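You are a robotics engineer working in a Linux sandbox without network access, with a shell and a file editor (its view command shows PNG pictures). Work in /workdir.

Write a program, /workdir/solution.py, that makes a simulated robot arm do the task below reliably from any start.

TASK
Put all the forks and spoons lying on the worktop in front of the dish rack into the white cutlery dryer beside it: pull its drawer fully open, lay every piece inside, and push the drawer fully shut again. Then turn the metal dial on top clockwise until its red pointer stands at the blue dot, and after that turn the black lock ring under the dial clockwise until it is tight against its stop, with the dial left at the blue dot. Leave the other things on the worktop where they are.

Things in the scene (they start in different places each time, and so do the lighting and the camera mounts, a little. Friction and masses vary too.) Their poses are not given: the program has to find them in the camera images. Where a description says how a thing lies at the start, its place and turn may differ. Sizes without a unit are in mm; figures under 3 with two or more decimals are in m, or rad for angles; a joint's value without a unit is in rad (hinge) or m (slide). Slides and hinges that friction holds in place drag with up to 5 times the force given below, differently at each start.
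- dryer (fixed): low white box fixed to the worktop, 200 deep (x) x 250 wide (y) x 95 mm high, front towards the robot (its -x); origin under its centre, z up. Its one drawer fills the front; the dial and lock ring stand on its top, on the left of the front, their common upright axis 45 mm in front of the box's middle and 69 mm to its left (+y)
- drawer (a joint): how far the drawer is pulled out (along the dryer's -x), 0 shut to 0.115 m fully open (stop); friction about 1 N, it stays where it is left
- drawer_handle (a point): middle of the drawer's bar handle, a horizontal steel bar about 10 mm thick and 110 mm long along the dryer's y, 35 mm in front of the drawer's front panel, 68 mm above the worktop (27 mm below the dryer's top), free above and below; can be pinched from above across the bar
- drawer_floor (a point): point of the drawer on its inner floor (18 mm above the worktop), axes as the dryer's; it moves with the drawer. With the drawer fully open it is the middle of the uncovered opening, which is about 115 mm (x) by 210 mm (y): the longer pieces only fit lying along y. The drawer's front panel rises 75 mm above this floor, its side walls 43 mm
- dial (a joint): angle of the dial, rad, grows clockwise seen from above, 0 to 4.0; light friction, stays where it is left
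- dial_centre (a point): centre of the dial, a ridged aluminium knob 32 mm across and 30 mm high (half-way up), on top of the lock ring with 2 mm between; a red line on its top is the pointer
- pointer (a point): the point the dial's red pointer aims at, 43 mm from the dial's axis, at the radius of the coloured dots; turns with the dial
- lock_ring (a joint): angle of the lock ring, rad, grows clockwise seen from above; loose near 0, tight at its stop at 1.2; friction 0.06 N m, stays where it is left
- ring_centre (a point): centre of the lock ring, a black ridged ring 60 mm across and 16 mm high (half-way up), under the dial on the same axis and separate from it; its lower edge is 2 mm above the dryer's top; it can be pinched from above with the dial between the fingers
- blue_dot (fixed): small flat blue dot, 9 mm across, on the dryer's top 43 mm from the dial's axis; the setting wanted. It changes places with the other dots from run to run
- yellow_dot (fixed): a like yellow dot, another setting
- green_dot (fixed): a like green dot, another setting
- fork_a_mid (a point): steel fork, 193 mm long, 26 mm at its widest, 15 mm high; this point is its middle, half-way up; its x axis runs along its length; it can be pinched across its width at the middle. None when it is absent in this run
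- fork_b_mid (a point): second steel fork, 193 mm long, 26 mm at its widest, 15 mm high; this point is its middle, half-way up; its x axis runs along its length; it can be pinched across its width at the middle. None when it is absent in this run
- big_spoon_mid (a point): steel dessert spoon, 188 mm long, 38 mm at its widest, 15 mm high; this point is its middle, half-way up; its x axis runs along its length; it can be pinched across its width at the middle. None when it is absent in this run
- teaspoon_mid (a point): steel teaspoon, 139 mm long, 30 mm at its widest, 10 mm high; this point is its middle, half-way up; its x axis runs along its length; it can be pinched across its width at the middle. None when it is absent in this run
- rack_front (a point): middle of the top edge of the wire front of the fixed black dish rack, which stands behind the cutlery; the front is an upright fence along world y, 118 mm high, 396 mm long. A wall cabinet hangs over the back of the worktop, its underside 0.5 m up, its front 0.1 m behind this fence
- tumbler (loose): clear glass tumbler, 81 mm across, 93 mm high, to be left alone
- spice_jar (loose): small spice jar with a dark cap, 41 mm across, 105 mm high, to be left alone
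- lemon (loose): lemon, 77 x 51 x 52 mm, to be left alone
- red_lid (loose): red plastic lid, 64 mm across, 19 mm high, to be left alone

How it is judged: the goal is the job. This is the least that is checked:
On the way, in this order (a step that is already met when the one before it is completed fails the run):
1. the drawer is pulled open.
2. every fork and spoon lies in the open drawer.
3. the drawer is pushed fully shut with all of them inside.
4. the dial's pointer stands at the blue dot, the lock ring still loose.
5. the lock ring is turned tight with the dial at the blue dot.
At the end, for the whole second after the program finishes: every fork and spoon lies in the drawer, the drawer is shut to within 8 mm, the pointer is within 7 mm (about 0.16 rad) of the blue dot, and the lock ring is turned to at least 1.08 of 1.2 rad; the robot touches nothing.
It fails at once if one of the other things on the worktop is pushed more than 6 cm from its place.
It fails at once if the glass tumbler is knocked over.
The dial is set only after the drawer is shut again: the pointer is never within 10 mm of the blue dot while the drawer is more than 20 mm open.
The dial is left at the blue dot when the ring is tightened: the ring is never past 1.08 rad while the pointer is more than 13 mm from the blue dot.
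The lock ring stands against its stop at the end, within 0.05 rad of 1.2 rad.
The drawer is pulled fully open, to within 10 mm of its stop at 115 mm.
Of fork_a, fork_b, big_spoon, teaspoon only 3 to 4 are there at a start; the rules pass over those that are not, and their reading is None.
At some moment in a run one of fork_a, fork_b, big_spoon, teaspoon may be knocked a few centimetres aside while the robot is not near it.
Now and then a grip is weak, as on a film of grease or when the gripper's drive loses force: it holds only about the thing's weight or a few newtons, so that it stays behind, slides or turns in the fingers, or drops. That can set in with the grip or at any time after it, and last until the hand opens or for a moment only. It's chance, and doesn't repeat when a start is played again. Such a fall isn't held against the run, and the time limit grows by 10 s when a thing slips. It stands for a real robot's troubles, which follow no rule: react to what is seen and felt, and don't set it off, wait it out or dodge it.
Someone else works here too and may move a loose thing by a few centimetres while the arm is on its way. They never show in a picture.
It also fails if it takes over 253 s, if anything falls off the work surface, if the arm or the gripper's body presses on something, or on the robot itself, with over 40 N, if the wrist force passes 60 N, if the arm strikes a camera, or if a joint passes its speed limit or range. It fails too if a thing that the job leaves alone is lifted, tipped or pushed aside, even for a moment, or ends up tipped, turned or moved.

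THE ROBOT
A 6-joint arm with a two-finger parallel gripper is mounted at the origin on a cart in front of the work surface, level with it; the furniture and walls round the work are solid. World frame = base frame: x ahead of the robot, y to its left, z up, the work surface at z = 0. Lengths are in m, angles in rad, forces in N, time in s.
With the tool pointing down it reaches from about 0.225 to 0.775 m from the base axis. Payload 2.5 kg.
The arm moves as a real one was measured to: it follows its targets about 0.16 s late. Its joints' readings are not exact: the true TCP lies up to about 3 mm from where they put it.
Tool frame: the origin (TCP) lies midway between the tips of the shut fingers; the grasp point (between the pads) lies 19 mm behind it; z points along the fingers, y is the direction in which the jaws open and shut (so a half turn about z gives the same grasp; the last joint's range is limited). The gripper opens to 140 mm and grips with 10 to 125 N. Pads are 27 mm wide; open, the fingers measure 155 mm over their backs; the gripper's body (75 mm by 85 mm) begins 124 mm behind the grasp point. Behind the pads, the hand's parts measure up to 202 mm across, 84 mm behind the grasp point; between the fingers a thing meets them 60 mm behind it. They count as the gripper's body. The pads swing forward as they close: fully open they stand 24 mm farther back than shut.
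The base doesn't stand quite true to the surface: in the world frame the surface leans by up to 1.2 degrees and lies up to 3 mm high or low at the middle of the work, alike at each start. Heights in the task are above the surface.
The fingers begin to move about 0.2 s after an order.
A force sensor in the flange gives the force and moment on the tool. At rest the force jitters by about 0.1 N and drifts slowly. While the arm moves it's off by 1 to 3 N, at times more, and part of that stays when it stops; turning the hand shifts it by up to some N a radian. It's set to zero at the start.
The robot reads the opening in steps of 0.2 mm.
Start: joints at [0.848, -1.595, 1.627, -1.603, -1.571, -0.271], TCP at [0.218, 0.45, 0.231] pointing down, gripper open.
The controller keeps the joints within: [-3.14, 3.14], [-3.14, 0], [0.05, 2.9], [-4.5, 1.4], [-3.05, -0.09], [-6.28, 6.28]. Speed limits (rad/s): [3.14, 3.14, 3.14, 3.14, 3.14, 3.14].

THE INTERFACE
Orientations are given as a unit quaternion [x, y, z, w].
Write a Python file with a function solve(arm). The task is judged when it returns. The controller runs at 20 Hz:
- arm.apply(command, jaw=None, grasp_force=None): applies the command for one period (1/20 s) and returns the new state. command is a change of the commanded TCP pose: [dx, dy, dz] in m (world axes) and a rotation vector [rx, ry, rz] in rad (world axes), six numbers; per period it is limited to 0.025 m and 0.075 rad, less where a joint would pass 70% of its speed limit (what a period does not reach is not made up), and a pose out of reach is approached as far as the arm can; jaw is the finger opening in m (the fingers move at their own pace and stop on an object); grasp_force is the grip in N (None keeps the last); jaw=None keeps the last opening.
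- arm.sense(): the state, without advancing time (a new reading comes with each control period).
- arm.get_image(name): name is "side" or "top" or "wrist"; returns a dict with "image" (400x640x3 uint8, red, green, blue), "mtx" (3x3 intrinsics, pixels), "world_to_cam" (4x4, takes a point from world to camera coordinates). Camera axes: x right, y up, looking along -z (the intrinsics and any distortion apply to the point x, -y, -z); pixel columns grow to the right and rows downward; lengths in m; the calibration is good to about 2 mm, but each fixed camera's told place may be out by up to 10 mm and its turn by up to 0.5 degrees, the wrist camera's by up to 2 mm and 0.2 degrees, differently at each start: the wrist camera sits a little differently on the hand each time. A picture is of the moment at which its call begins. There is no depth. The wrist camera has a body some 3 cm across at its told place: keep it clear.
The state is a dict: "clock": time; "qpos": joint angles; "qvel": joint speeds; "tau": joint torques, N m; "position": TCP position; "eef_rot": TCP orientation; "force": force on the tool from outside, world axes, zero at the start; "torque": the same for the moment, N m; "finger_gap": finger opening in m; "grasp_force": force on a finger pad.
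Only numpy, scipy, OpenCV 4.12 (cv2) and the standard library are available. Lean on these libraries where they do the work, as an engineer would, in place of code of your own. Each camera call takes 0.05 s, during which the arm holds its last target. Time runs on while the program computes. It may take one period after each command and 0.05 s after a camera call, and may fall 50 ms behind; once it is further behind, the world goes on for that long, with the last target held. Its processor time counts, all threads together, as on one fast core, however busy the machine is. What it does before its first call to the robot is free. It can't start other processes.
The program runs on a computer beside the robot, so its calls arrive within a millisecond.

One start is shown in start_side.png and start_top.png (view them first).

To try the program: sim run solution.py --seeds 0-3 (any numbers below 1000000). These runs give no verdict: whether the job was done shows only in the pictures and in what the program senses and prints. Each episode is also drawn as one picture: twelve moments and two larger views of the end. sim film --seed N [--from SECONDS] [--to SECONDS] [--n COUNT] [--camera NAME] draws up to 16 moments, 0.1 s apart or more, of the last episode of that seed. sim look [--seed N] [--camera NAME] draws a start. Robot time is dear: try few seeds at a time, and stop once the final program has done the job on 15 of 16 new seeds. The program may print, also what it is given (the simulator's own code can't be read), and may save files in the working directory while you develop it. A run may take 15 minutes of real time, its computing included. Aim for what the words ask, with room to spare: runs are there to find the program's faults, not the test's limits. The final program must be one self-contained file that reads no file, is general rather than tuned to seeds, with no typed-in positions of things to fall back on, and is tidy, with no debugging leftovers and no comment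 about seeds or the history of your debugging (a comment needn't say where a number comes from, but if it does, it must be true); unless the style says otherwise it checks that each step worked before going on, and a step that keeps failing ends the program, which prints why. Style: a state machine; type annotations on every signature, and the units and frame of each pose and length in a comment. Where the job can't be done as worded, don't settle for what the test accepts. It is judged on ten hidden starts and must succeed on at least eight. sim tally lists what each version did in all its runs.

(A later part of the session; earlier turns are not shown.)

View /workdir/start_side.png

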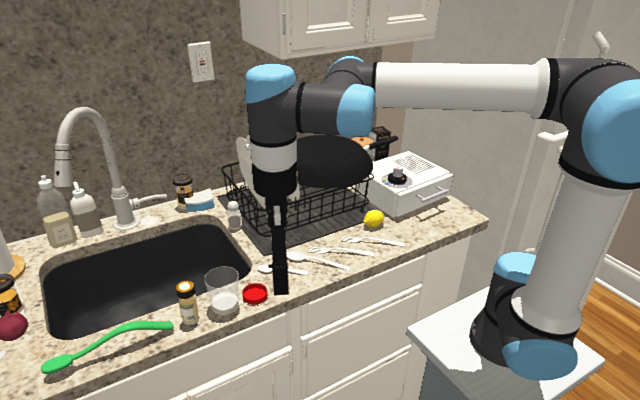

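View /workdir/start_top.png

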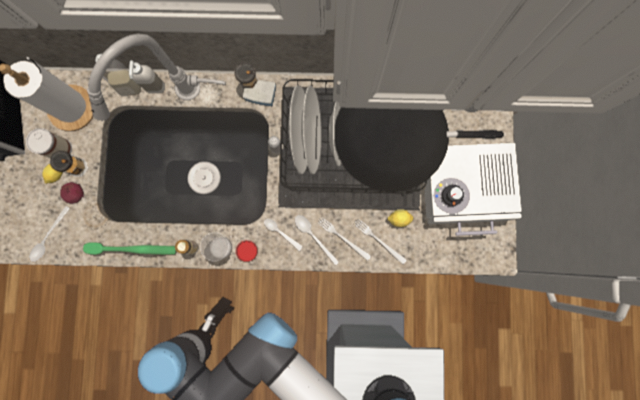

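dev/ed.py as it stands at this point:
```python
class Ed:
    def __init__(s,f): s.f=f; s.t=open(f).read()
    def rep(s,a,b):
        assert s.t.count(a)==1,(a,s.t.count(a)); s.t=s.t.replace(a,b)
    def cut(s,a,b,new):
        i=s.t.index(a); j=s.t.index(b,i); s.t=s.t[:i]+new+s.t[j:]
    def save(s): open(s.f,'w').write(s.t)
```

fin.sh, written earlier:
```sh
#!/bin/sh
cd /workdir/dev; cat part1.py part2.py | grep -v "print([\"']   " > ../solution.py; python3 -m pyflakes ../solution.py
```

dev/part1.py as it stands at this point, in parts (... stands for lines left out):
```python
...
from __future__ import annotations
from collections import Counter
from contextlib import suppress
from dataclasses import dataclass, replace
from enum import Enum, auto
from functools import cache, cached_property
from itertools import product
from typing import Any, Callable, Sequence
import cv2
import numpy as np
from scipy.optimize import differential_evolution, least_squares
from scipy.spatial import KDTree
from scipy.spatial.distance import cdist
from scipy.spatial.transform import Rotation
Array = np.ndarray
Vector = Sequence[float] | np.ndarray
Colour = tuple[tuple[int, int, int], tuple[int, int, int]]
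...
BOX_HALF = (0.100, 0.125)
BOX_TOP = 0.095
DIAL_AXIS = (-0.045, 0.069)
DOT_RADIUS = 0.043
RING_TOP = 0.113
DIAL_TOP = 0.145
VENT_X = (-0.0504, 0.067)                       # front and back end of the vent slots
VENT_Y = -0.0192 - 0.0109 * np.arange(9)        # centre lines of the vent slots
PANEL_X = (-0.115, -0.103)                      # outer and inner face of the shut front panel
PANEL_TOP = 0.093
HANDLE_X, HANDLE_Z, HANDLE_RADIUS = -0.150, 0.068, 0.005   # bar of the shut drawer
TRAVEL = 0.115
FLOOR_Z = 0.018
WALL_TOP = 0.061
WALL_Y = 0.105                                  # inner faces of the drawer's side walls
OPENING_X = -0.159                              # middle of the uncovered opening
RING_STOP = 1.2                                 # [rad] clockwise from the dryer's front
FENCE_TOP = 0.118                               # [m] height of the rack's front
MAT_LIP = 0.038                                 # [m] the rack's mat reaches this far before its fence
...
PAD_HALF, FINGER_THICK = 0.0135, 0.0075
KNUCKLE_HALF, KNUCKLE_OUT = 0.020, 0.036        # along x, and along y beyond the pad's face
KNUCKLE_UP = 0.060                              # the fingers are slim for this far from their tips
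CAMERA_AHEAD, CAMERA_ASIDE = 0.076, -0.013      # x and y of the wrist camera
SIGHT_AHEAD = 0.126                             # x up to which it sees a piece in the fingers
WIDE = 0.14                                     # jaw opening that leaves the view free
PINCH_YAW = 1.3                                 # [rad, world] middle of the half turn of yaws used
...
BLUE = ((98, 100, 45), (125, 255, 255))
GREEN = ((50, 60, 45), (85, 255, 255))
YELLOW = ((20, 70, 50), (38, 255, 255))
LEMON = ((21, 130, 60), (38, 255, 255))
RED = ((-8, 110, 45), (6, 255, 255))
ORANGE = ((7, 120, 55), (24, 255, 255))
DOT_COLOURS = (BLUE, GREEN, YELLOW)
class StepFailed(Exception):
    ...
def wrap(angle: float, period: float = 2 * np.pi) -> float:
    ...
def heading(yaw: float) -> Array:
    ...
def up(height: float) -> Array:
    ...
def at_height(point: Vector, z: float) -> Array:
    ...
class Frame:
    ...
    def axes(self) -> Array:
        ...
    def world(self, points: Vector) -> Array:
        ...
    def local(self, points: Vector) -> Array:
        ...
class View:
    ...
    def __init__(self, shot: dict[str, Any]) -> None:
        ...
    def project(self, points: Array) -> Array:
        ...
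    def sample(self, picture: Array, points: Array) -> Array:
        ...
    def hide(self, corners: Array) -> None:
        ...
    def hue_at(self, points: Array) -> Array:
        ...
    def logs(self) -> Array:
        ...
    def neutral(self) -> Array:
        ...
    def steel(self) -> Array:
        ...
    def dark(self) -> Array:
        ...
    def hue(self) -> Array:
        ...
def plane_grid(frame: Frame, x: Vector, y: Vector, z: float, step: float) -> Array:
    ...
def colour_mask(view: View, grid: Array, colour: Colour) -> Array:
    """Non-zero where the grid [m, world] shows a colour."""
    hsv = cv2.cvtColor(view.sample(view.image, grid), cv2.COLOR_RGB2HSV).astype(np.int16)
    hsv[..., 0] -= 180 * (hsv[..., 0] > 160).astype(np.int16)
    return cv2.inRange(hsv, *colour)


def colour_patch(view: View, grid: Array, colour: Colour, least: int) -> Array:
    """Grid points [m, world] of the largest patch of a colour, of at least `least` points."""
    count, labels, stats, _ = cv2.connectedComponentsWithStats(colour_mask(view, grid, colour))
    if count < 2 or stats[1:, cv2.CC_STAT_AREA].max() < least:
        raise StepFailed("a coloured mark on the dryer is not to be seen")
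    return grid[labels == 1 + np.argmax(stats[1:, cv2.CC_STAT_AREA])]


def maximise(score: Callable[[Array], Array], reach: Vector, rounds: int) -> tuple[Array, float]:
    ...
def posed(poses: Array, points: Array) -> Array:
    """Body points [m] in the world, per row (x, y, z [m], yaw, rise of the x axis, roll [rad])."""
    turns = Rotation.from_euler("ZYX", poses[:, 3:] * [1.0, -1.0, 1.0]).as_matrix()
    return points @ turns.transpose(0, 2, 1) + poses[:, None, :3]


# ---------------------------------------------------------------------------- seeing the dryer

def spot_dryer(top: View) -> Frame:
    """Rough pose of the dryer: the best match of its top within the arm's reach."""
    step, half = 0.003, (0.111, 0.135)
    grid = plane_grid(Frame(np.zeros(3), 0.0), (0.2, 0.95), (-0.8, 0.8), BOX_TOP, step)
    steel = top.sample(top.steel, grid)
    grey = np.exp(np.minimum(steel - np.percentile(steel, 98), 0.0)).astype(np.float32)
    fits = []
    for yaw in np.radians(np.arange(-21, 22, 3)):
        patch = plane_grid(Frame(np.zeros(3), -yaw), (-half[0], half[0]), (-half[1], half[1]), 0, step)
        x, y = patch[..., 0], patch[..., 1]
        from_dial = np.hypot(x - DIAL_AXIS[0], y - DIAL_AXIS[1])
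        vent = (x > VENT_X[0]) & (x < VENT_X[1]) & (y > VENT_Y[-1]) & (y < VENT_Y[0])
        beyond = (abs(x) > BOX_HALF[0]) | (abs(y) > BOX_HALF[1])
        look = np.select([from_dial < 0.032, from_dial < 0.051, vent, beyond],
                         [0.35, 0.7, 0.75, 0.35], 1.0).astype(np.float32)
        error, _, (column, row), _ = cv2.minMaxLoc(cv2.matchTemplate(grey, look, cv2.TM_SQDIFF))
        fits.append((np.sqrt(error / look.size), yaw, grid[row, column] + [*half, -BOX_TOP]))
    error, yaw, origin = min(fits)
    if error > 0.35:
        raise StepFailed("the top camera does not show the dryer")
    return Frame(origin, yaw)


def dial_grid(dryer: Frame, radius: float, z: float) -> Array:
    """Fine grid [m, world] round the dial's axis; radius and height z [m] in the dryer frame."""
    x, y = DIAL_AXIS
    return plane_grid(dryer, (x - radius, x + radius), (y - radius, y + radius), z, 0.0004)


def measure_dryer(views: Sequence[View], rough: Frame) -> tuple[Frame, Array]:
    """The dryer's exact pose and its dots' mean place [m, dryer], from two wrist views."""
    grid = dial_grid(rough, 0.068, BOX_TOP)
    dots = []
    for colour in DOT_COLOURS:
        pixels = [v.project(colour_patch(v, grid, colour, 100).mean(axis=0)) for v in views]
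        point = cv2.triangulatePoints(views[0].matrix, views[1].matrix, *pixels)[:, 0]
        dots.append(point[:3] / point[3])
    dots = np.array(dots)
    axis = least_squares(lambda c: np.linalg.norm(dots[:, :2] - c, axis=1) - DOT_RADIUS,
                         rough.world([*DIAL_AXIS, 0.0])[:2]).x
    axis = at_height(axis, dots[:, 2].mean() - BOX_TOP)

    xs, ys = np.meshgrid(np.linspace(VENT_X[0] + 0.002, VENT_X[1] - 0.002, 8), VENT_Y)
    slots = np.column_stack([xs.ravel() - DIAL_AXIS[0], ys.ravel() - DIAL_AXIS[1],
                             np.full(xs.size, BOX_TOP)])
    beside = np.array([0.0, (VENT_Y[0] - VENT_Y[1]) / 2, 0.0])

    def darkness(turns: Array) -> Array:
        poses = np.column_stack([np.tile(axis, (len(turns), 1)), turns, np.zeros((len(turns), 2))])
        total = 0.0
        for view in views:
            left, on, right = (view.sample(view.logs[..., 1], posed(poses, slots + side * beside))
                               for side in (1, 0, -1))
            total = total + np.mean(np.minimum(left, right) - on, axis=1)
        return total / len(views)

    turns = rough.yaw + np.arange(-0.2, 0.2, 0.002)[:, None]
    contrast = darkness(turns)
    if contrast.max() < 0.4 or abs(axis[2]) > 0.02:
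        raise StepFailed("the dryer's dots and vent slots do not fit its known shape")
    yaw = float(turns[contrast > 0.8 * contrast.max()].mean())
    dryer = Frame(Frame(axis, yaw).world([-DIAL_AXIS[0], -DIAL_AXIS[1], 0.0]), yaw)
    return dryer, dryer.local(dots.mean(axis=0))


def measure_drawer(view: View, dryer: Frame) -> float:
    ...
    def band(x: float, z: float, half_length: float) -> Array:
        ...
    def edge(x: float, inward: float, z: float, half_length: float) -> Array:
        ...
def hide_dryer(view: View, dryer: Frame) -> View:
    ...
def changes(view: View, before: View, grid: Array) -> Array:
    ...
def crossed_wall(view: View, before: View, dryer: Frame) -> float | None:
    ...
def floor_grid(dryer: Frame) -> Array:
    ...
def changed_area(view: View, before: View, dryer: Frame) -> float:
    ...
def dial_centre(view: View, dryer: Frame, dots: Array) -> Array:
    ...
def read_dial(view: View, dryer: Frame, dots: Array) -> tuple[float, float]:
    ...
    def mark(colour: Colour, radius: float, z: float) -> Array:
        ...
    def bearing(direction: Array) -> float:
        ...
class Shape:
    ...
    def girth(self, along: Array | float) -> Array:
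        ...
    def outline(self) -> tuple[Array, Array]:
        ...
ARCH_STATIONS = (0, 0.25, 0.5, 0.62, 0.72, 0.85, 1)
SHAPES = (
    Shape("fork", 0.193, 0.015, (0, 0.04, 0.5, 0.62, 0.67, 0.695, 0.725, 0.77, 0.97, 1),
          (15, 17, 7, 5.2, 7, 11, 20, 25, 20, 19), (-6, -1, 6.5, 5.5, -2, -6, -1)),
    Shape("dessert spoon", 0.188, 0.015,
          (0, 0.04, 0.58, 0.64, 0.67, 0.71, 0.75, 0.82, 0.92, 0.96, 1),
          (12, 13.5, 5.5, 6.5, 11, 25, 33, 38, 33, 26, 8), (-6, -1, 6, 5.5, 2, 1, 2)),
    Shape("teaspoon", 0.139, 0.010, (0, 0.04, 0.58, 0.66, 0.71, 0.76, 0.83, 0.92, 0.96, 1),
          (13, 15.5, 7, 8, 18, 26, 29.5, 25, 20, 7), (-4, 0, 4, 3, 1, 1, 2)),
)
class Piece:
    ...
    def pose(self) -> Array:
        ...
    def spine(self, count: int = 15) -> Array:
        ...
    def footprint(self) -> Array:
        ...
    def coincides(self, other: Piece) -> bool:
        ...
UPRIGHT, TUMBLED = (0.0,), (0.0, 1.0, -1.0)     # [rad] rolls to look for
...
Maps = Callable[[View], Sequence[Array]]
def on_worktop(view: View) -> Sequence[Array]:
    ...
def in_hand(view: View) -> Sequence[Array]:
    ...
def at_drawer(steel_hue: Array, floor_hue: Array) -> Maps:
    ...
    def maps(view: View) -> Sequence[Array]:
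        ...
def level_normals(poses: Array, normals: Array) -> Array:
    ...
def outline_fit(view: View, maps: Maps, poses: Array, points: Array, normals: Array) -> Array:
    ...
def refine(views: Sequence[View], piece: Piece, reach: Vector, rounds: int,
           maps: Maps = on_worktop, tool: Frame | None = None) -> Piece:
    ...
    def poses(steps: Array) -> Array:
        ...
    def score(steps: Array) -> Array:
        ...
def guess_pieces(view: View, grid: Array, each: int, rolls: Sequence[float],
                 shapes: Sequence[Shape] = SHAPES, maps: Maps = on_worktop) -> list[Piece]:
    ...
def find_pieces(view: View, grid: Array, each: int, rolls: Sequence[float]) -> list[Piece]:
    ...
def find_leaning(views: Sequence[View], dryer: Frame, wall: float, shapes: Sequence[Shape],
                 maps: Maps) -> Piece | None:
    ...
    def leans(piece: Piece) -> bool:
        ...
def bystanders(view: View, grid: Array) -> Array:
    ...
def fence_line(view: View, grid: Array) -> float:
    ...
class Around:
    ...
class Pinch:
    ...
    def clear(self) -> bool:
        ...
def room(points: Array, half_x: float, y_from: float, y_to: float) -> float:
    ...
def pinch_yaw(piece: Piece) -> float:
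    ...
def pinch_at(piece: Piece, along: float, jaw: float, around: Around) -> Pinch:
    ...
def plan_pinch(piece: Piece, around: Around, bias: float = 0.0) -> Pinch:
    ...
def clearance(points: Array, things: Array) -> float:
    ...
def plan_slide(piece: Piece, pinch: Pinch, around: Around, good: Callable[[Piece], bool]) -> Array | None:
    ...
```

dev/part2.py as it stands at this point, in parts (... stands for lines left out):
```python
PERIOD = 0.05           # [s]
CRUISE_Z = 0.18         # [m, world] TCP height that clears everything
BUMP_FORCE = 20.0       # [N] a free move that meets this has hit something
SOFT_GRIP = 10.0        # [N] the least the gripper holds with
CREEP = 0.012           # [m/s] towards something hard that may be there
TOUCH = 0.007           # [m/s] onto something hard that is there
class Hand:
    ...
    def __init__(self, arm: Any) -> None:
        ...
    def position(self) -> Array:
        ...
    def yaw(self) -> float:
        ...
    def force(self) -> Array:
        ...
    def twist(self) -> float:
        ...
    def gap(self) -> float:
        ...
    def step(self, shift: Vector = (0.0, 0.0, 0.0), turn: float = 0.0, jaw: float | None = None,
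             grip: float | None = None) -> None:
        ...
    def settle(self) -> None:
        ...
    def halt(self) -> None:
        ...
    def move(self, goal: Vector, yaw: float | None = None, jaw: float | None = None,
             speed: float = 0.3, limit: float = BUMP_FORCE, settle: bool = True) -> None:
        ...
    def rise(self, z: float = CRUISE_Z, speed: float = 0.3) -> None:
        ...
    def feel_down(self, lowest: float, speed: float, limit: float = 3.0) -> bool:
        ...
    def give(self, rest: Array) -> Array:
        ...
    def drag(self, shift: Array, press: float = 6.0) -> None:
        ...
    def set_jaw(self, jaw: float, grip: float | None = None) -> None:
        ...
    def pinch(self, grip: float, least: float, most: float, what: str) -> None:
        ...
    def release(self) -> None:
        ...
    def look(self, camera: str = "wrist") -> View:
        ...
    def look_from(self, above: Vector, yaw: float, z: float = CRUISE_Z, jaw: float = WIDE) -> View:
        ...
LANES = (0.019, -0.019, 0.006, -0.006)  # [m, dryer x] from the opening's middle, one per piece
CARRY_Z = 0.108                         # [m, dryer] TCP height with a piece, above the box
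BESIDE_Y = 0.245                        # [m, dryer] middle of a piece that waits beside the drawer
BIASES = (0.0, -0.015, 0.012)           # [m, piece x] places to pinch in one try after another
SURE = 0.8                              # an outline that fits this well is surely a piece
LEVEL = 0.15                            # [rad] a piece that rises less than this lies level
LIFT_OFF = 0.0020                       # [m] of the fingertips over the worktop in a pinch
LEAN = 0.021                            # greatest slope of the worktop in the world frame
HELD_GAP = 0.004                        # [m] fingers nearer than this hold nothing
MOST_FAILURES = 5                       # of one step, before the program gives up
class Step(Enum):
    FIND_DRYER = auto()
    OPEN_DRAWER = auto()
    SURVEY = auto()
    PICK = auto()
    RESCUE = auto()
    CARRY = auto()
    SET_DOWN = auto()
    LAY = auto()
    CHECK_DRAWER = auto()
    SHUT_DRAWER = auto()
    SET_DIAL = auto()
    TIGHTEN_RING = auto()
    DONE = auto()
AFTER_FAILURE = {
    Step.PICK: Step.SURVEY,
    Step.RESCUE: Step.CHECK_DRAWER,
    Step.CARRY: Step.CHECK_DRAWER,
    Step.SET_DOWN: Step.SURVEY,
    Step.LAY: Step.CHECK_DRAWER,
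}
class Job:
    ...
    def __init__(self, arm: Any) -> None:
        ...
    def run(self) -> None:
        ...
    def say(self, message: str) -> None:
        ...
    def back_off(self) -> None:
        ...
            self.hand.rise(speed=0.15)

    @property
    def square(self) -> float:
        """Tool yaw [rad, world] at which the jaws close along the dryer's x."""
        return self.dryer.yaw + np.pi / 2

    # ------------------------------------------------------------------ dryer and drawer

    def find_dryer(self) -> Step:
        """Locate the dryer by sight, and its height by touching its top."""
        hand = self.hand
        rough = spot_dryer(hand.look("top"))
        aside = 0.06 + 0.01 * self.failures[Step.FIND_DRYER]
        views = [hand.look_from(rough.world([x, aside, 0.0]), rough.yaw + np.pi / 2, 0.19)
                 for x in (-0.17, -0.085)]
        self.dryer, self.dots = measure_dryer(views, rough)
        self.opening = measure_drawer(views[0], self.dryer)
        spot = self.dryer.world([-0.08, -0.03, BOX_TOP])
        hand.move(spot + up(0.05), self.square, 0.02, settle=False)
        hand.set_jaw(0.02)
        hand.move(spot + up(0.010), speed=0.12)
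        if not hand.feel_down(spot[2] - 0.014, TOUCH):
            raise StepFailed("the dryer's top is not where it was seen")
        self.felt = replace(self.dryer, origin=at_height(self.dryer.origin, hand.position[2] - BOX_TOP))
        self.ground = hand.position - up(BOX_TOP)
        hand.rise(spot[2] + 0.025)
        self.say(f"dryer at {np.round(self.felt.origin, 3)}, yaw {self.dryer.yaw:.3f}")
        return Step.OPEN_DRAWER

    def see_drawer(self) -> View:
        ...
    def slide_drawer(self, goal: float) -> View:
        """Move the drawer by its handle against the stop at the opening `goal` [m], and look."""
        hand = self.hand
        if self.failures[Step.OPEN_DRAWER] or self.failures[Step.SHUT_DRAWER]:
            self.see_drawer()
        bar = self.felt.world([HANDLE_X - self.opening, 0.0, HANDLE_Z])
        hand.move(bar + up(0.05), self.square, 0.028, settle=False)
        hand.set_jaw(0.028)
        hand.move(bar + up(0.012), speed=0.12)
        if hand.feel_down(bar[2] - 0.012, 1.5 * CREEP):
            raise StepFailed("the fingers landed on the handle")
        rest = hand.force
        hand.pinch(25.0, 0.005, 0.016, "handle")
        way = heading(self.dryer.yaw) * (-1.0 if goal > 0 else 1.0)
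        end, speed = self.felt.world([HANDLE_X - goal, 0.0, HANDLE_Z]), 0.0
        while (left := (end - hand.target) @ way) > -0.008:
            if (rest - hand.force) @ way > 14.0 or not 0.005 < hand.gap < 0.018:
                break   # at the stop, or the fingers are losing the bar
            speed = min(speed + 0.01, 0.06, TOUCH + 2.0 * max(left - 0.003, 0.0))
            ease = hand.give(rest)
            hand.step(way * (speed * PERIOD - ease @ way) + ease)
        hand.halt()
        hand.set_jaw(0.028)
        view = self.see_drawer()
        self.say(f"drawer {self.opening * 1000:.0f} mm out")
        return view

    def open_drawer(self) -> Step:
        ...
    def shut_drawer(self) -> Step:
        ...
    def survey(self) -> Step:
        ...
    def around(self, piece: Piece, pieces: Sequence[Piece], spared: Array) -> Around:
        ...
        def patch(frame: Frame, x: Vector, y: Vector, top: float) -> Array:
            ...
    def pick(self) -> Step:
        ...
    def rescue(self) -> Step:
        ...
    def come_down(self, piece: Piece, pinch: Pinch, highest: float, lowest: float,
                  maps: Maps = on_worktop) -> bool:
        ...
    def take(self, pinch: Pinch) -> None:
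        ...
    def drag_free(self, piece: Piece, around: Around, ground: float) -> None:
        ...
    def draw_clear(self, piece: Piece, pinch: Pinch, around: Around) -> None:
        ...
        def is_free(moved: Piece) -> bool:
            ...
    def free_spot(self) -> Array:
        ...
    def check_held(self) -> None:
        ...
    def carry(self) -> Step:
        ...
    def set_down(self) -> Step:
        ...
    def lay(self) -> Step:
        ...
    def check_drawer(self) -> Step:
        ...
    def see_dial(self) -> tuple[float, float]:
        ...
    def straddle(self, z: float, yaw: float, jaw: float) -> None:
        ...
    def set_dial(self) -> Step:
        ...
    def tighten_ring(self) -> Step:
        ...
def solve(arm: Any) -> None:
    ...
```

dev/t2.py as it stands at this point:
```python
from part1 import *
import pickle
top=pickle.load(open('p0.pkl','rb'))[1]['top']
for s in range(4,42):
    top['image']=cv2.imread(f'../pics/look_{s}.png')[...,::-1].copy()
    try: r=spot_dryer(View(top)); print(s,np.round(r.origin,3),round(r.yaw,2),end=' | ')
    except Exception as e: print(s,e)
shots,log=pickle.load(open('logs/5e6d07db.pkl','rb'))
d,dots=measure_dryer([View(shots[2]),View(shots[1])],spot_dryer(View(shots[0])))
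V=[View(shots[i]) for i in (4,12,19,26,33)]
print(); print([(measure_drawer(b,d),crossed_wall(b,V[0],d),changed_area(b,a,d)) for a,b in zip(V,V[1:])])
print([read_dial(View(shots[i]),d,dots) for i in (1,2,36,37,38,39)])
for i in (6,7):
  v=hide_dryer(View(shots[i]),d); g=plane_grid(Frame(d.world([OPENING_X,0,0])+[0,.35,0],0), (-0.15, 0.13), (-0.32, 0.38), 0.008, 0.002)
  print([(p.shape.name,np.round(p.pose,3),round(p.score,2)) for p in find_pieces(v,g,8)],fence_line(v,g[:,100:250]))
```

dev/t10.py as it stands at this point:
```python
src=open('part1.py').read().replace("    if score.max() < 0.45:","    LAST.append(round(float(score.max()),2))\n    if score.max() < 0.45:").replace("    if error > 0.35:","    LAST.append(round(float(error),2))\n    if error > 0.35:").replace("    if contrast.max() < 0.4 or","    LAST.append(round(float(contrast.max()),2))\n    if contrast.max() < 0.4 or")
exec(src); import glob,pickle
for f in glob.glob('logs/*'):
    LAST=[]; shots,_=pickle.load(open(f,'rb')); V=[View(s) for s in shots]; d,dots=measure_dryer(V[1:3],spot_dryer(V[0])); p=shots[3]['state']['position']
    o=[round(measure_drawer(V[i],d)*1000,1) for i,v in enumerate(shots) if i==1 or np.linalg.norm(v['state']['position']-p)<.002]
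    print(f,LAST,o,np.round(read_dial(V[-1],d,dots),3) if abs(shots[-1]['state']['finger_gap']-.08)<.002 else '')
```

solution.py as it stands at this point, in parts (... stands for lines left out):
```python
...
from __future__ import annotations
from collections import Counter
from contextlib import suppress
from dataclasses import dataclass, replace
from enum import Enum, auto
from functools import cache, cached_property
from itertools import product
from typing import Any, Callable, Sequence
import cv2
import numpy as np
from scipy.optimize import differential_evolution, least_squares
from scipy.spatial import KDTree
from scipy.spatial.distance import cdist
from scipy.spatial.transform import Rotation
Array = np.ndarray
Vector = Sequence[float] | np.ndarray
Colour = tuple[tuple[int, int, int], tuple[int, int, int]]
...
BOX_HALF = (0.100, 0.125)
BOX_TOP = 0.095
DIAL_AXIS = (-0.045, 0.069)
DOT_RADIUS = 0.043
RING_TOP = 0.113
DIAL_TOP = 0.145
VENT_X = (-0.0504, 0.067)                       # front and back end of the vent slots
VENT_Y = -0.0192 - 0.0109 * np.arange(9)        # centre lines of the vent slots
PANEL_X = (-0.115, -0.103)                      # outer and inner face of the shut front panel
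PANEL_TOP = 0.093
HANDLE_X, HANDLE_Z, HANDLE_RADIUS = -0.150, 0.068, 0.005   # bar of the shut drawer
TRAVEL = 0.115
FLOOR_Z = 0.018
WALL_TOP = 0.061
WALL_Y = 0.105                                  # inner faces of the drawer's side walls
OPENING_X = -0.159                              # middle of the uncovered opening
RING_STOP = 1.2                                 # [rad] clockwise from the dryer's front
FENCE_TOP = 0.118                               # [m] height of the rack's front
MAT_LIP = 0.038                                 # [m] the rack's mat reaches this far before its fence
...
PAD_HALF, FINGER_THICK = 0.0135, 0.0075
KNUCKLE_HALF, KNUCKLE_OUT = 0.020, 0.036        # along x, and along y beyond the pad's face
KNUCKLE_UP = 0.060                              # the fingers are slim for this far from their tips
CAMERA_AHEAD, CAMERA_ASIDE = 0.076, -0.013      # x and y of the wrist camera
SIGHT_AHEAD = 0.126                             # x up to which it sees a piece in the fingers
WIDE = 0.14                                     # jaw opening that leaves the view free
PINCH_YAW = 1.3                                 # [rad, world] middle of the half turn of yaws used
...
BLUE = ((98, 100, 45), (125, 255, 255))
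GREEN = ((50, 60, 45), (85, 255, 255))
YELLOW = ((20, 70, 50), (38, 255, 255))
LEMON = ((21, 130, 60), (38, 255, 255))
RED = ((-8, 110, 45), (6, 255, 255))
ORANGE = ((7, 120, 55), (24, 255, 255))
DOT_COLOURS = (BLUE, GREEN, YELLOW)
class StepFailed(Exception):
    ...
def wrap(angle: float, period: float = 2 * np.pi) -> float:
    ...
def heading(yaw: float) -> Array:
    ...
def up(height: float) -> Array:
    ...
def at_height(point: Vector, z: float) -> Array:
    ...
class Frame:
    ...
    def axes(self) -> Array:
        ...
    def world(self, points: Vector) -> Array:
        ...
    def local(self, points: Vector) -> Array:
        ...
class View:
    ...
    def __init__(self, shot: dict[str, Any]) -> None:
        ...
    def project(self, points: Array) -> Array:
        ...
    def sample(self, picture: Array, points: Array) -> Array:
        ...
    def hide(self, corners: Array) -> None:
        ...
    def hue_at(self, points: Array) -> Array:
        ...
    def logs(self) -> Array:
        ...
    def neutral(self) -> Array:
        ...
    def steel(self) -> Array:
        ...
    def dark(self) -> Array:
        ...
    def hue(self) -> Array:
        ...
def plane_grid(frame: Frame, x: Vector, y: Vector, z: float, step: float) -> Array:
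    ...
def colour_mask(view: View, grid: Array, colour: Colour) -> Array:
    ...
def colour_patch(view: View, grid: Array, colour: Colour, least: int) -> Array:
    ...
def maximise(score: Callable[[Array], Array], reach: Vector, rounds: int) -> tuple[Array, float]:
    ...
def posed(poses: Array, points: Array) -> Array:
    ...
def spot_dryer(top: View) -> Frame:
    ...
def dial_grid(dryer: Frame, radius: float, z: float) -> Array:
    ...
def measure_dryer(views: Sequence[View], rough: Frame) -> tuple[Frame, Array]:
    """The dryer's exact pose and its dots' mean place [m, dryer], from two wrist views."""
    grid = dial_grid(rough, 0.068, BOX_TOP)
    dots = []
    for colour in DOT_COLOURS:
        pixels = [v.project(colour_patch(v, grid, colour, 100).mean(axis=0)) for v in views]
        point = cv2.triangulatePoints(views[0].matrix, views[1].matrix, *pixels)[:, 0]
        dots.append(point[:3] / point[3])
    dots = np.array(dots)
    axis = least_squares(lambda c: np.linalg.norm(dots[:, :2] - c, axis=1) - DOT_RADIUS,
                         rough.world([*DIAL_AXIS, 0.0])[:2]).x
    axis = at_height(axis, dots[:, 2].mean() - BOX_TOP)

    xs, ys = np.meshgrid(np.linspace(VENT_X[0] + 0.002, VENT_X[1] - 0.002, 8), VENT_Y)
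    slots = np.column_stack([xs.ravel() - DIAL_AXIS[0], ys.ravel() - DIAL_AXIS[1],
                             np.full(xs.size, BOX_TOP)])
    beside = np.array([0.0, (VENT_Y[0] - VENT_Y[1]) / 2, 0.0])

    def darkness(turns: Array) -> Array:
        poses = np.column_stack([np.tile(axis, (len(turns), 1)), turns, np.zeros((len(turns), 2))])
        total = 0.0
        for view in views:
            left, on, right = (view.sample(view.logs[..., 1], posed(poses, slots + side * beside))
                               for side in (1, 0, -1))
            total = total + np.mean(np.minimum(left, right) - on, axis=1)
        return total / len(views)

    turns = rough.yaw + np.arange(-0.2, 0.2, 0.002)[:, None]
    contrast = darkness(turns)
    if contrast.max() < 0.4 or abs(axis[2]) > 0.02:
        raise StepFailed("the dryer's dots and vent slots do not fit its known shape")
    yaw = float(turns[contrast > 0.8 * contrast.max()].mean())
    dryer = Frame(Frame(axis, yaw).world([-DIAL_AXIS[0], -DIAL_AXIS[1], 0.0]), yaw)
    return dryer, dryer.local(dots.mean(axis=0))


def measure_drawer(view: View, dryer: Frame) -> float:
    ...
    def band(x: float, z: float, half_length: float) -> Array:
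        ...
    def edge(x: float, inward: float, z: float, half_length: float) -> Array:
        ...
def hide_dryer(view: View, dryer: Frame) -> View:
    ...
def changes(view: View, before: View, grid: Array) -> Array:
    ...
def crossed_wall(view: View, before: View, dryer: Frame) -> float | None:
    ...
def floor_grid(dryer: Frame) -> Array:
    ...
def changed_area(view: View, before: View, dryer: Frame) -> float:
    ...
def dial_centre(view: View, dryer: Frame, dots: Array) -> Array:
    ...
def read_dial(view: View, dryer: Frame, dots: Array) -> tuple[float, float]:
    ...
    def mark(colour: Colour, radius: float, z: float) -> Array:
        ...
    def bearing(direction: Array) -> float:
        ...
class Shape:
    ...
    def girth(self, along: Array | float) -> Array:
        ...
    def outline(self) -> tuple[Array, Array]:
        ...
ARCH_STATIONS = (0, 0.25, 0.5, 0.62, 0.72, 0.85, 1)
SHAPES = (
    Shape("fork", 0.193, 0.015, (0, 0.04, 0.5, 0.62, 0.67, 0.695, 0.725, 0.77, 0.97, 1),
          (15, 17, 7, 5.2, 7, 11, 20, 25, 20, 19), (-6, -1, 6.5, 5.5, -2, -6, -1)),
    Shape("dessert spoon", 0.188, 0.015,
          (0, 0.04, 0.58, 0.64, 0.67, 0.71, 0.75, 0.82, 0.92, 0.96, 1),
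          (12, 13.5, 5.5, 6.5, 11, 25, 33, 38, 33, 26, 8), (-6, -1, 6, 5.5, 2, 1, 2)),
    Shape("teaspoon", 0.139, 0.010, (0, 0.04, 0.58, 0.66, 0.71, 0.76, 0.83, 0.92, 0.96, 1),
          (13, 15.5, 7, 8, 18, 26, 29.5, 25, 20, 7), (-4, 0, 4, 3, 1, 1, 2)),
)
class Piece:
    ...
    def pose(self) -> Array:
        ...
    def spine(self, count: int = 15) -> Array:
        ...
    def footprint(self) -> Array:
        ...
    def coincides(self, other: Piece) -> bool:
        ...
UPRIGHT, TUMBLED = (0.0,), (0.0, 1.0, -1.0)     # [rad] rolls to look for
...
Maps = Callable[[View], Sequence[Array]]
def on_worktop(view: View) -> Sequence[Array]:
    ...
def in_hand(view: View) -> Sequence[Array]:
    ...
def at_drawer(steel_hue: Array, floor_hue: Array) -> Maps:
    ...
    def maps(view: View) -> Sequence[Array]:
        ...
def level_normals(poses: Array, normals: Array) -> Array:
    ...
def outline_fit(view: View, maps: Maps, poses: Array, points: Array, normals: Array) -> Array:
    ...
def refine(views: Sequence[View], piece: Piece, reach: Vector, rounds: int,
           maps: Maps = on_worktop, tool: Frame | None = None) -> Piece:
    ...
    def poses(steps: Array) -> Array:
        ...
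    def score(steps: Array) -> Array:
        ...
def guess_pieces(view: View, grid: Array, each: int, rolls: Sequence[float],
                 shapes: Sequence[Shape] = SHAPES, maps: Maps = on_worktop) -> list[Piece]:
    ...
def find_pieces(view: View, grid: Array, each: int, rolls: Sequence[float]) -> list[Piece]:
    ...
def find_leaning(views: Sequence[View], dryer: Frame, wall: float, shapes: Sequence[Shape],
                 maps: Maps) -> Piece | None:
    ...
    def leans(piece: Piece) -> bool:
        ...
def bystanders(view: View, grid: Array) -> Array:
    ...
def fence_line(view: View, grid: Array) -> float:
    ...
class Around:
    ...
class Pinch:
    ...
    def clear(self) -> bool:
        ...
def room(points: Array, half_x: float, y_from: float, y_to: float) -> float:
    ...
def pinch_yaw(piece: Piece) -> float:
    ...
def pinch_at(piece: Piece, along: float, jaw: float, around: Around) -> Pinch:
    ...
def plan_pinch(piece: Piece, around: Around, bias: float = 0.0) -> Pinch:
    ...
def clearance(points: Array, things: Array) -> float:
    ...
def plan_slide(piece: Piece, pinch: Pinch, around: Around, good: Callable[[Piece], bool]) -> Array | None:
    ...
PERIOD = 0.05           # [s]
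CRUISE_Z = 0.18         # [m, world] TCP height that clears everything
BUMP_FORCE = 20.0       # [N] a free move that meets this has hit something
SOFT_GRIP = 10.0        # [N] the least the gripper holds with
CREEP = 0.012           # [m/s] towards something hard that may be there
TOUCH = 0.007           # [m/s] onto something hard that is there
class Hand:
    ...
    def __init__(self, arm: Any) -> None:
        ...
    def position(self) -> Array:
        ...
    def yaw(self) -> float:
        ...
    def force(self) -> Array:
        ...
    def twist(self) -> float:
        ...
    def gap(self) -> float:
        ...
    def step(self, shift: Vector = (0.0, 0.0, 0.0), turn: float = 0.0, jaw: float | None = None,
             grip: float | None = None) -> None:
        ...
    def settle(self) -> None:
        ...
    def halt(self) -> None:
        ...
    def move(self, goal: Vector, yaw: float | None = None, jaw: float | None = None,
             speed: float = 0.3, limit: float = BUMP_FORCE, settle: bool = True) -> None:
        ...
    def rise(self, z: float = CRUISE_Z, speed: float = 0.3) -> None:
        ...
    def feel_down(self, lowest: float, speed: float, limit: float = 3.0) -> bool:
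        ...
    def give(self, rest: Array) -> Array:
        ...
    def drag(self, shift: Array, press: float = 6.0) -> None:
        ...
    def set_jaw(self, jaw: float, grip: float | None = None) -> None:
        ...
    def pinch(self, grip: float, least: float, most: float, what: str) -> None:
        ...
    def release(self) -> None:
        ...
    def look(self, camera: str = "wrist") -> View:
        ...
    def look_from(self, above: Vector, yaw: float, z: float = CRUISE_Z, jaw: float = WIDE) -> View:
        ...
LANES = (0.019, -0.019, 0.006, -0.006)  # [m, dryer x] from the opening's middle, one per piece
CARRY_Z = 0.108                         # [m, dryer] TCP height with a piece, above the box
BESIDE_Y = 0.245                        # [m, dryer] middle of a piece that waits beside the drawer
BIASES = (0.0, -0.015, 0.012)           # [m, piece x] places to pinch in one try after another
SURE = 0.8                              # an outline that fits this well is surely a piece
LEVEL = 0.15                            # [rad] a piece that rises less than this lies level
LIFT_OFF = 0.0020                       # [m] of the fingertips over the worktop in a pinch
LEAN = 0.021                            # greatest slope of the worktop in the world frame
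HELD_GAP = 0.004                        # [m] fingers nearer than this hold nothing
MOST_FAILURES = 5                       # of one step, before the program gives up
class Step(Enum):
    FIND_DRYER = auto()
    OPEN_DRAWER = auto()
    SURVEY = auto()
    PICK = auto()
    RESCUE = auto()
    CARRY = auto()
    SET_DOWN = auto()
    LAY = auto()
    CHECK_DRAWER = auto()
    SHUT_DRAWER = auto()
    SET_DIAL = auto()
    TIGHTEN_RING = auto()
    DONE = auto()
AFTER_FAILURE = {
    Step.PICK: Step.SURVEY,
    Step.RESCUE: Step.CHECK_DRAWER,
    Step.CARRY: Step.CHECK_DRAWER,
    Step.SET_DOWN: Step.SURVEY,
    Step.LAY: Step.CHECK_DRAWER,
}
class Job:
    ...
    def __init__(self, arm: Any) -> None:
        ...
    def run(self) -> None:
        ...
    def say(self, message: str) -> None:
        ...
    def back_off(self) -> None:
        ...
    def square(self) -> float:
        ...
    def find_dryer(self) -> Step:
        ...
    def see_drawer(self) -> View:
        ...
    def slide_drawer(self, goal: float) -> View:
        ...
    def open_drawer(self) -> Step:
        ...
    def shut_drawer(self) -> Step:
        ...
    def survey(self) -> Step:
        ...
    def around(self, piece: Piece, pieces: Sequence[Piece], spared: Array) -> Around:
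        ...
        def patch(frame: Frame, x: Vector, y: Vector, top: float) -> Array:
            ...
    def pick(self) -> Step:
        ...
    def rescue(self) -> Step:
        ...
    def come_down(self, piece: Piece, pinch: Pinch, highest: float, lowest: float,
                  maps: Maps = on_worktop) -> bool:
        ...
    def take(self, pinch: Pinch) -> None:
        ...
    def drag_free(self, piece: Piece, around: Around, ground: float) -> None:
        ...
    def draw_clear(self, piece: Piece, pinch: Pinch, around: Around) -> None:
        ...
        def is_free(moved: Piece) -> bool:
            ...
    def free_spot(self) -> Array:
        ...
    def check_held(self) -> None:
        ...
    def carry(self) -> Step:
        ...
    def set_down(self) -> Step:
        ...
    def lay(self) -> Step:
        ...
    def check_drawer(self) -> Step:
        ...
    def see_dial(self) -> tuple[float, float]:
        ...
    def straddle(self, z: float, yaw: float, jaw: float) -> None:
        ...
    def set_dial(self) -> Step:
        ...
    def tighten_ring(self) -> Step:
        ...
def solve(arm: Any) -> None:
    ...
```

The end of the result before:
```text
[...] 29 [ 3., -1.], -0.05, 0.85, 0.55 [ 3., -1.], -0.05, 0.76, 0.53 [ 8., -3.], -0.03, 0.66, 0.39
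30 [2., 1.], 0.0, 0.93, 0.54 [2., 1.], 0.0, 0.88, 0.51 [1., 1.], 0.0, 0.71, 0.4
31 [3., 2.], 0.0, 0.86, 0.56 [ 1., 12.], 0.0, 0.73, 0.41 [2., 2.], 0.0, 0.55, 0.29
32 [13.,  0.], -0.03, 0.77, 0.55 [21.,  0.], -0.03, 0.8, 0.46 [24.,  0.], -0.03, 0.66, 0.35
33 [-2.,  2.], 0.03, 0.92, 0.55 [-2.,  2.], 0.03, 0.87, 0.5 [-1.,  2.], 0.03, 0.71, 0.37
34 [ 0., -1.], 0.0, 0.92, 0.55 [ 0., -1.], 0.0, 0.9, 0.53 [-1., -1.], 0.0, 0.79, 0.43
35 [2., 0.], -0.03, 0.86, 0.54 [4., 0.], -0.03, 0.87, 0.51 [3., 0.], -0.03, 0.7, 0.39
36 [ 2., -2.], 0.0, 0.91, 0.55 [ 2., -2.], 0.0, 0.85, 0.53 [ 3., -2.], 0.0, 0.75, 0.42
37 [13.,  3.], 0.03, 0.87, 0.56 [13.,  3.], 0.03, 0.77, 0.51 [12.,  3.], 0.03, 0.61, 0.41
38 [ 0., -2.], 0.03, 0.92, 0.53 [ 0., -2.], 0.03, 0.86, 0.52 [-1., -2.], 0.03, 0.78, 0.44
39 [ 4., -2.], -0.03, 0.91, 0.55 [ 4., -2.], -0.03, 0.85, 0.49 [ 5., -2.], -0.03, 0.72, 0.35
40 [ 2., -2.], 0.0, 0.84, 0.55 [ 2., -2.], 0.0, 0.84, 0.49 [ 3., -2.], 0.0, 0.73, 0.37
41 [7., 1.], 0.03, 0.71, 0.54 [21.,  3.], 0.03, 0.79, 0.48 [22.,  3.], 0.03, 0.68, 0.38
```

```bash
cd /workdir/dev && cat > e.py <<'E'
from ed import Ed
e=Ed('part1.py')
s=open('part1.py').read()
a=s.index('def spot_dryer'); b=s.index('def dial_grid')
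new='''def spot_dryer(top: View) -> Frame:
    """Rough pose of the dryer: the best match of its vent slots within the arm's reach."""
    step, xs, ys = 0.002, (-0.075, 0.06), (-0.12, 0.0)     # [m, dryer] the part that is matched
    grid = plane_grid(Frame(np.zeros(3), 0.0), (0.2, 0.95), (-0.8, 0.8), BOX_TOP, step)
    grey = top.sample(top.image[..., 1].astype(np.float32), grid)
    fits = []
    for yaw in np.radians(np.arange(-21, 22, 1.5)):
        x, y, _ = np.moveaxis(plane_grid(Frame(np.zeros(3), -yaw), xs, ys, 0.0, step), 2, 0)
        slots = (x > VENT_X[0]) & (x < VENT_X[1]) & (abs(y[..., None] - VENT_Y).min(axis=2) < 0.0028)
        look = cv2.GaussianBlur((~slots).astype(np.float32), (0, 0), 0.8)
        _, score, _, (column, row) = cv2.minMaxLoc(cv2.matchTemplate(grey, look, cv2.TM_CCOEFF_NORMED))
        fits.append((score, yaw, grid[row, column] - [xs[0], ys[0], BOX_TOP]))
    score, yaw, origin = max(fits)
    if score < 0.62:
        raise StepFailed("the top camera does not show the dryer")
    return Frame(origin, yaw)


'''
open('part1.py','w').write(s[:a]+new+s[b:])
e=Ed('part2.py')
e.rep('''        hand = self.hand
        rough = spot_dryer(hand.look("top"))
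''','''        hand, rough = self.hand, self.rough
''')
e.rep('''    # ------------------------------------------------------------------ dryer and drawer

''','''    # ------------------------------------------------------------------ dryer and drawer

    @cached_property
    def rough(self) -> Frame:
        """The dryer as the top camera shows it, looked for only before the arm is over it."""
        return spot_dryer(self.hand.look("top"))

''')
e.save()
E
python3 e.py; cat > t12.py <<'E'
src=open('part1.py').read().replace("    if score < 0.62:","    R=cv2.matchTemplate(grey, look, cv2.TM_CCOEFF_NORMED); LAST[:]=[round(score,2)]\n    if score < 0.62:")
exec(src); import pickle,glob
LAST=[]
for f in sorted(glob.glob('logs/*')):
    shots,_=pickle.load(open(f,'rb')); V=[View(s) for s in shots[:3]]
    n=spot_dryer(V[0]); d,_=measure_dryer(V[1:3],n)
    print(f[5:13],np.round((n.origin-d.origin)[:2]*1e3),round(n.yaw-d.yaw,2),LAST)
top=pickle.load(open('p0.pkl','rb'))[1]['top']
for s in range(4,42):
    top['image']=cv2.imread(f'../pics/look_{s}.png')[...,::-1].copy(); n=spot_dryer(View(top)); print(s,np.round(n.origin[:2],3),round(n.yaw,2),LAST,end=' | ')
E
python3 t12.py; ./fin.sh
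```

```text
292688ad [0. 9.] 0.02 [0.88]
414e26f9 [-12.   9.] 0.01 [0.93]
5e6d07db [ 2. -2.] 0.01 [0.93]
725fb431 [-2. -3.] 0.01 [0.9]
75951170 [-11.  -7.] -0.01 [0.91]
78ed8e5c [-2. -0.] 0.0 [0.86]
7e73f14c [8. 5.] 0.0 [0.91]
84eccd5c [-2. -9.] 0.04 [0.92]
9052dde7 [-1. 10.] 0.0 [0.88]
a33b9173 [-1. 10.] -0.0 [0.9]
f447620b [-18.   5.] 0.03 [0.86]
4 [ 0.661 -0.212] -0.05 [0.92] | 5 [ 0.623 -0.206] -0.03 [0.88] | 6 [ 0.655 -0.218] -0.05 [0.89] | 7 [ 0.703 -0.192] -0.05 [0.84] | 8 [ 0.645 -0.204] 0.1 [0.85] | 9 [ 0.669 -0.24 ] 0.05 [0.91] | 10 [ 0.687 -0.196] -0.05 [0.82] | 11 [ 0.611 -0.23 ] -0.1 [0.86] | 12 [ 0.633 -0.198] -0.1 [0.81] | 13 [ 0.679 -0.234] -0.05 [0.86] | 14 [ 0.667 -0.228] 0.1 [0.91] | 15 [ 0.685 -0.228] -0.08 [0.87] | 16 [ 0.693 -0.222] -0.03 [0.91] | 17 [ 0.691 -0.238] -0.03 [0.92] | 18 [ 0.651 -0.22 ] -0.08 [0.86] | 19 [ 0.655 -0.202] -0.08 [0.83] | 20 [ 0.685 -0.2  ] 0.03 [0.91] | 21 [ 0.637 -0.202] -0.1 [0.79] | 22 [ 0.631 -0.222] 0.03 [0.91] | 23 [ 0.657 -0.194] -0.1 [0.86] | 24 [ 0.643 -0.244] 0.0 [0.9] | 25 [ 0.641 -0.216] -0.05 [0.84] | 26 [ 0.651 -0.22 ] 0.05 [0.93] | 27 [ 0.633 -0.2  ] -0.05 [0.81] | 28 [ 0.695 -0.19 ] -0.05 [0.9] | 29 [ 0.615 -0.222] -0.05 [0.84] | 30 [ 0.649 -0.226] 0.0 [0.92] | 31 [ 0.671 -0.216] 0.0 [0.84] | 32 [ 0.685 -0.206] -0.03 [0.89] | 33 [ 0.651 -0.234] -0.03 [0.92] | 34 [ 0.635 -0.21 ] 0.05 [0.94] | 35 [ 0.645 -0.218] 0.08 [0.91] | 36 [ 0.631 -0.238] 0.0 [0.91] | 37 [ 0.621 -0.224] 0.03 [0.86] | 38 [ 0.609 -0.238] 0.03 [0.92] | 39 [ 0.675 -0.232] -0.03 [0.91] | 40 [ 0.651 -0.244] -0.1 [0.85] | 41 [ 0.673 -0.218] 0.08 [0.9] |
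```

```bash
cd /workdir/dev && cat > e.py <<'E'
from ed import Ed
e=Ed('part1.py')
e.rep('''    grid = dial_grid(rough, 0.068, BOX_TOP)
''','''    grid = plane_grid(rough, DIAL_AXIS[0] + np.array([-0.08, 0.08]), (-0.01, BOX_HALF[1] + 0.012),
                      BOX_TOP, 0.0004)
''')
e.save()
E
python3 e.py; python3 t12.py | head -11; ./fin.sh; cd ..; sim run solution.py --seeds 110,11 2>&1 | tail -70
```

```text
292688ad [0. 9.] 0.02 [0.88]
seed 110: ran (112.84 s, 3.29 s of it while the program computed)
  peaks (forces smoothed over 0.04 s; joint_speed as a share of its limit): {'wrist_N': 23.36, 'joint_speed': 0.56}; upsets: ['big_spoon knocked at 44.0 s']
  printed:
       9.4 s  dryer at [ 0.658 -0.242 -0.007], yaw -0.012
      18.7 s  drawer 114 mm out
      21.1 s  on the worktop: dessert spoon, fork, teaspoon
      38.6 s  1 of 3 pieces lie in the drawer
      57.9 s  2 of 3 pieces lie in the drawer
      77.1 s  3 of 3 pieces lie in the drawer
      79.5 s  on the worktop: nothing
      90.7 s  drawer -1 mm out
      91.8 s  pointer 0.82 rad before the blue dot, ring at 0.13 rad
     100.2 s  pointer -0.00 rad before the blue dot, ring at 0.13 rad
     100.3 s  pointer -0.00 rad before the blue dot, ring at 0.13 rad
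     111.5 s  pointer -0.01 rad before the blue dot, ring at 1.21 rad
     111.5 s  done: 3 pieces in the shut drawer, dial at blue, ring tight
seed 11: ran (116.77 s, 3.73 s of it while the program computed)
  peaks (forces smoothed over 0.04 s; joint_speed as a share of its limit): {'wrist_N': 20.16, 'joint_speed': 0.58}; upsets: ['teaspoon knocked at 21.6 s']
  printed:
       9.2 s  dryer at [ 0.627 -0.244 -0.007], yaw -0.107
      18.7 s  drawer 114 mm out
      21.0 s  on the worktop: dessert spoon, fork, teaspoon
      42.0 s  1 of 3 pieces lie in the drawer
      60.5 s  2 of 3 pieces lie in the drawer
      79.7 s  3 of 3 pieces lie in the drawer
      82.1 s  on the worktop: nothing
      93.1 s  drawer -0 mm out
      94.2 s  pointer 1.32 rad before the blue dot, ring at 0.06 rad
     103.9 s  pointer 0.00 rad before the blue dot, ring at 0.06 rad
     104.0 s  pointer 0.01 rad before the blue dot, ring at 0.06 rad
     115.4 s  pointer 0.01 rad before the blue dot, ring at 1.21 rad
     115.4 s  done: 3 pieces in the shut drawer, dial at blue, ring tight
seed 11 drawn, picture: /workdir/pics/film_41_11.png
seed 110 drawn, picture: /workdir/pics/film_41_110.png
2 run
Traceback (most recent call last):
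  File "/workdir/dev/t12.py", line 6, in <module>
    n=spot_dryer(V[0]); d,_=measure_dryer(V[1:3],n)
                            ~~~~~~~~~~~~~^^^^^^^^^^
  File "<string>", line 270, in measure_dryer
StepFailed: the dryer's dots and vent slots do not fit its known shape
```

```bash
cd /workdir/dev && cat > t13.py <<'E'
from part1 import *
import pickle,glob
rows=[]
for f in sorted(glob.glob('logs/*'))[:6]:
    shots,_=pickle.load(open(f,'rb')); V=[View(s) for s in shots[:3]]
    r=spot_dryer(V[0]); g=plane_grid(r, DIAL_AXIS[0] + np.array([-0.08, 0.08]), (-0.01, BOX_HALF[1] + 0.012),BOX_TOP, 0.0004)
    t=[]
    for v in V[1:]:
        im=v.sample(v.image,g).copy()
        for c in DOT_COLOURS:
            n,l,st,ce=cv2.connectedComponentsWithStats(colour_mask(v,g,c))
            print(f[5:13],[(int(a),tuple(np.rint(q).astype(int).tolist())) for a,q in zip(st[1:,4],ce[1:]) if a>40],end=' ')
        print(); t.append(cv2.resize(im[...,::-1],None,fx=.6,fy=.6))
    rows.append(np.vstack(t))
cv2.imwrite('m.png',np.hstack(rows))
E
python3 t13.py
```

View /workdir/dev/m.png

```text
292688ad [(405, (274, 248))] 292688ad [(421, (248, 282))] 292688ad [(431, (284, 207))] 
292688ad [(390, (277, 250))] 292688ad [(400, (251, 284))] 292688ad [(445, (287, 209))] 
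414e26f9 [(407, (246, 309))] 414e26f9 [(462, (271, 275))] 414e26f9 [(70, (364, 3)), (481, (281, 234))] 
414e26f9 [(391, (249, 310))] 414e26f9 [(435, (275, 276))] 414e26f9 [(656, (360, 23)), (451, (284, 235))] 
5e6d07db [(407, (302, 241))] 5e6d07db [(426, (312, 199))] 5e6d07db [(423, (277, 275))] 
5e6d07db [(414, (300, 239))] 5e6d07db [(437, (309, 198))] 5e6d07db [(73, (208, 147)), (434, (274, 274))] 
725fb431 [(401, (277, 285))] 725fb431 [(430, (302, 250))] 725fb431 [(463, (312, 209))] 
725fb431 [(395, (280, 286))] 725fb431 [(416, (305, 252))] 725fb431 [(447, (315, 210))] 
75951170 [(406, (288, 288))] 75951170 [(756, (315, 246))] 75951170 [(463, (262, 323))] 
75951170 [(406, (290, 290))] 75951170 [(1389, (327, 248))] 75951170 [(462, (265, 324))] 
78ed8e5c [(416, (294, 247))] 78ed8e5c [(439, (270, 281))] 78ed8e5c [(447, (304, 206))] 
78ed8e5c [(400, (297, 250))] 78ed8e5c [(427, (272, 284))] 78ed8e5c [(431, (306, 209))]
```

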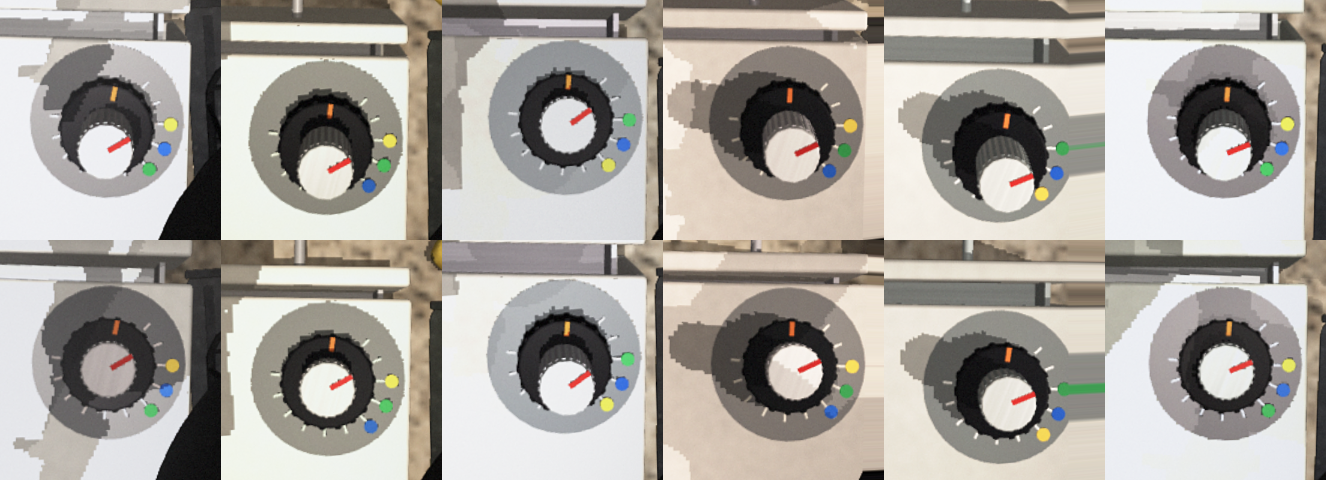

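```bash
cd /workdir/dev && cat > e.py <<'E'
from ed import Ed
e=Ed('part1.py')
e.rep('''    grid = plane_grid(rough, DIAL_AXIS[0] + np.array([-0.08, 0.08]), (-0.01, BOX_HALF[1] + 0.012),
                      BOX_TOP, 0.0004)
''','''    grid = dial_grid(rough, 0.072, BOX_TOP)
''')
e.rep('''    """Grid points [m, world] of the largest patch of a colour, of at least `least` points."""
    count, labels, stats, _ = cv2.connectedComponentsWithStats(colour_mask(view, grid, colour))
''','''    """The largest patch of a colour in the grid's inner disc: at least `least` points [m, world]."""
    disc = cv2.getStructuringElement(cv2.MORPH_ELLIPSE, grid.shape[1::-1])
    count, labels, stats, _ = cv2.connectedComponentsWithStats(colour_mask(view, grid, colour) * disc)
''')
e.save()
E
python3 e.py; grep -n "colour_patch" part*.py; python3 t12.py | head -11; sed -i 's/if error > 0.35:/if score < 0.62:/g; s/round(float(error),2)/round(float(score),2)/; s/len(shots)>3//' t10.py; sed -i "s/for f in glob.glob('logs\/\*'):/for f in [g for g in glob.glob('logs\/*') if '7595' not in g]:/" t10.py; python3 t10.py; ./fin.sh
```

```text
part1.py:189:def colour_patch(view: View, grid: Array, colour: Colour, least: int) -> Array:
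part1.py:244:        pixels = [v.project(colour_patch(v, grid, colour, 100).mean(axis=0)) for v in views]
part1.py:342:    seen = [colour_patch(view, grid, colour, 100).mean(axis=0) for colour in DOT_COLOURS]
part1.py:354:        return dryer.local(colour_patch(view, dial_grid(dryer, radius, z), colour, 40))[:, :2] - centre
292688ad [0. 9.] 0.02 [0.88]
414e26f9 [-12.   9.] 0.01 [0.93]
5e6d07db [ 2. -2.] 0.01 [0.93]
725fb431 [-2. -3.] 0.01 [0.9]
75951170 [-9. -8.] 0.0 [0.91]
78ed8e5c [-2. -0.] 0.0 [0.86]
7e73f14c [8. 5.] 0.0 [0.91]
84eccd5c [-2. -9.] 0.04 [0.92]
9052dde7 [-1. 10.] 0.0 [0.88]
a33b9173 [-1. 10.] -0.0 [0.9]
f447620b [-18.   5.] 0.03 [0.86]
logs/414e26f9.pkl [0.93, 1.03, 0.84, 0.93, 0.93, 0.93, 0.93, 0.92, 0.9] [7.0, 113.8, 113.8, 113.8, 113.8, 113.8, -0.2] [0.002 1.216]
logs/7e73f14c.pkl [0.91, 0.9, 0.8, 0.92, 0.92, 0.92, 0.92, 0.92, 0.8] [10.8, 114.0, 114.3, 114.5, 114.3, 114.0, -0.2] [0.008 1.207]
logs/9052dde7.pkl [0.88, 1.18, 0.87, 0.91, 0.91, 0.91, 0.91, 0.8] [15.8, 114.3, 114.3, 114.3, 114.3, -0.2] [-0.009  1.211]
logs/725fb431.pkl [0.9, 1.31, 0.85, 0.92, 0.92, 0.92, 0.91, 0.84] [6.0, 114.0, 114.3, 114.0, 114.0, -0.7] [-1.000e-03  1.207e+00]
logs/84eccd5c.pkl [0.92, 1.15, 0.84, 0.9, 0.9, 0.9, 0.9, 0.9, 0.9, 0.85] [5.0, 114.8, 114.8, 114.8, 114.8, 114.8, 114.8, -0.2] [0.017 1.198]
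logs/292688ad.pkl [0.88, 0.76, 0.86, 0.9, 0.9, 0.9, 0.9, 0.9, 0.9, 0.83] [17.3, 114.5, 114.5, 114.5, 114.5, 114.5, 114.5, -0.5] [1.000e-03 1.212e+00]
logs/5e6d07db.pkl [0.93, 1.21, 0.83, 0.93] [19.0, 114.5] [0.012 1.21 ]
logs/f447620b.pkl [0.86, 1.21, 0.97, 0.98, 0.98, 0.98, 0.98, 0.97] [16.5, 113.8, 113.8, 113.8, 113.8, -1.0] [-0.009  1.214]
logs/78ed8e5c.pkl [0.86, 1.14, 0.94, 0.96, 0.96, 0.96, 0.96, 0.96, 0.96, 0.95] [17.0, 114.0, 114.0, 114.0, 114.0, 114.0, 114.0, -0.2] [0.006 1.21 ]
logs/a33b9173.pkl [0.9, 1.11, 0.84, 0.89, 0.89, 0.89, 0.89, 0.87] [18.8, 114.0, 114.0, 114.0, 114.0, -0.5] [-1.000e-03  1.214e+00]
```

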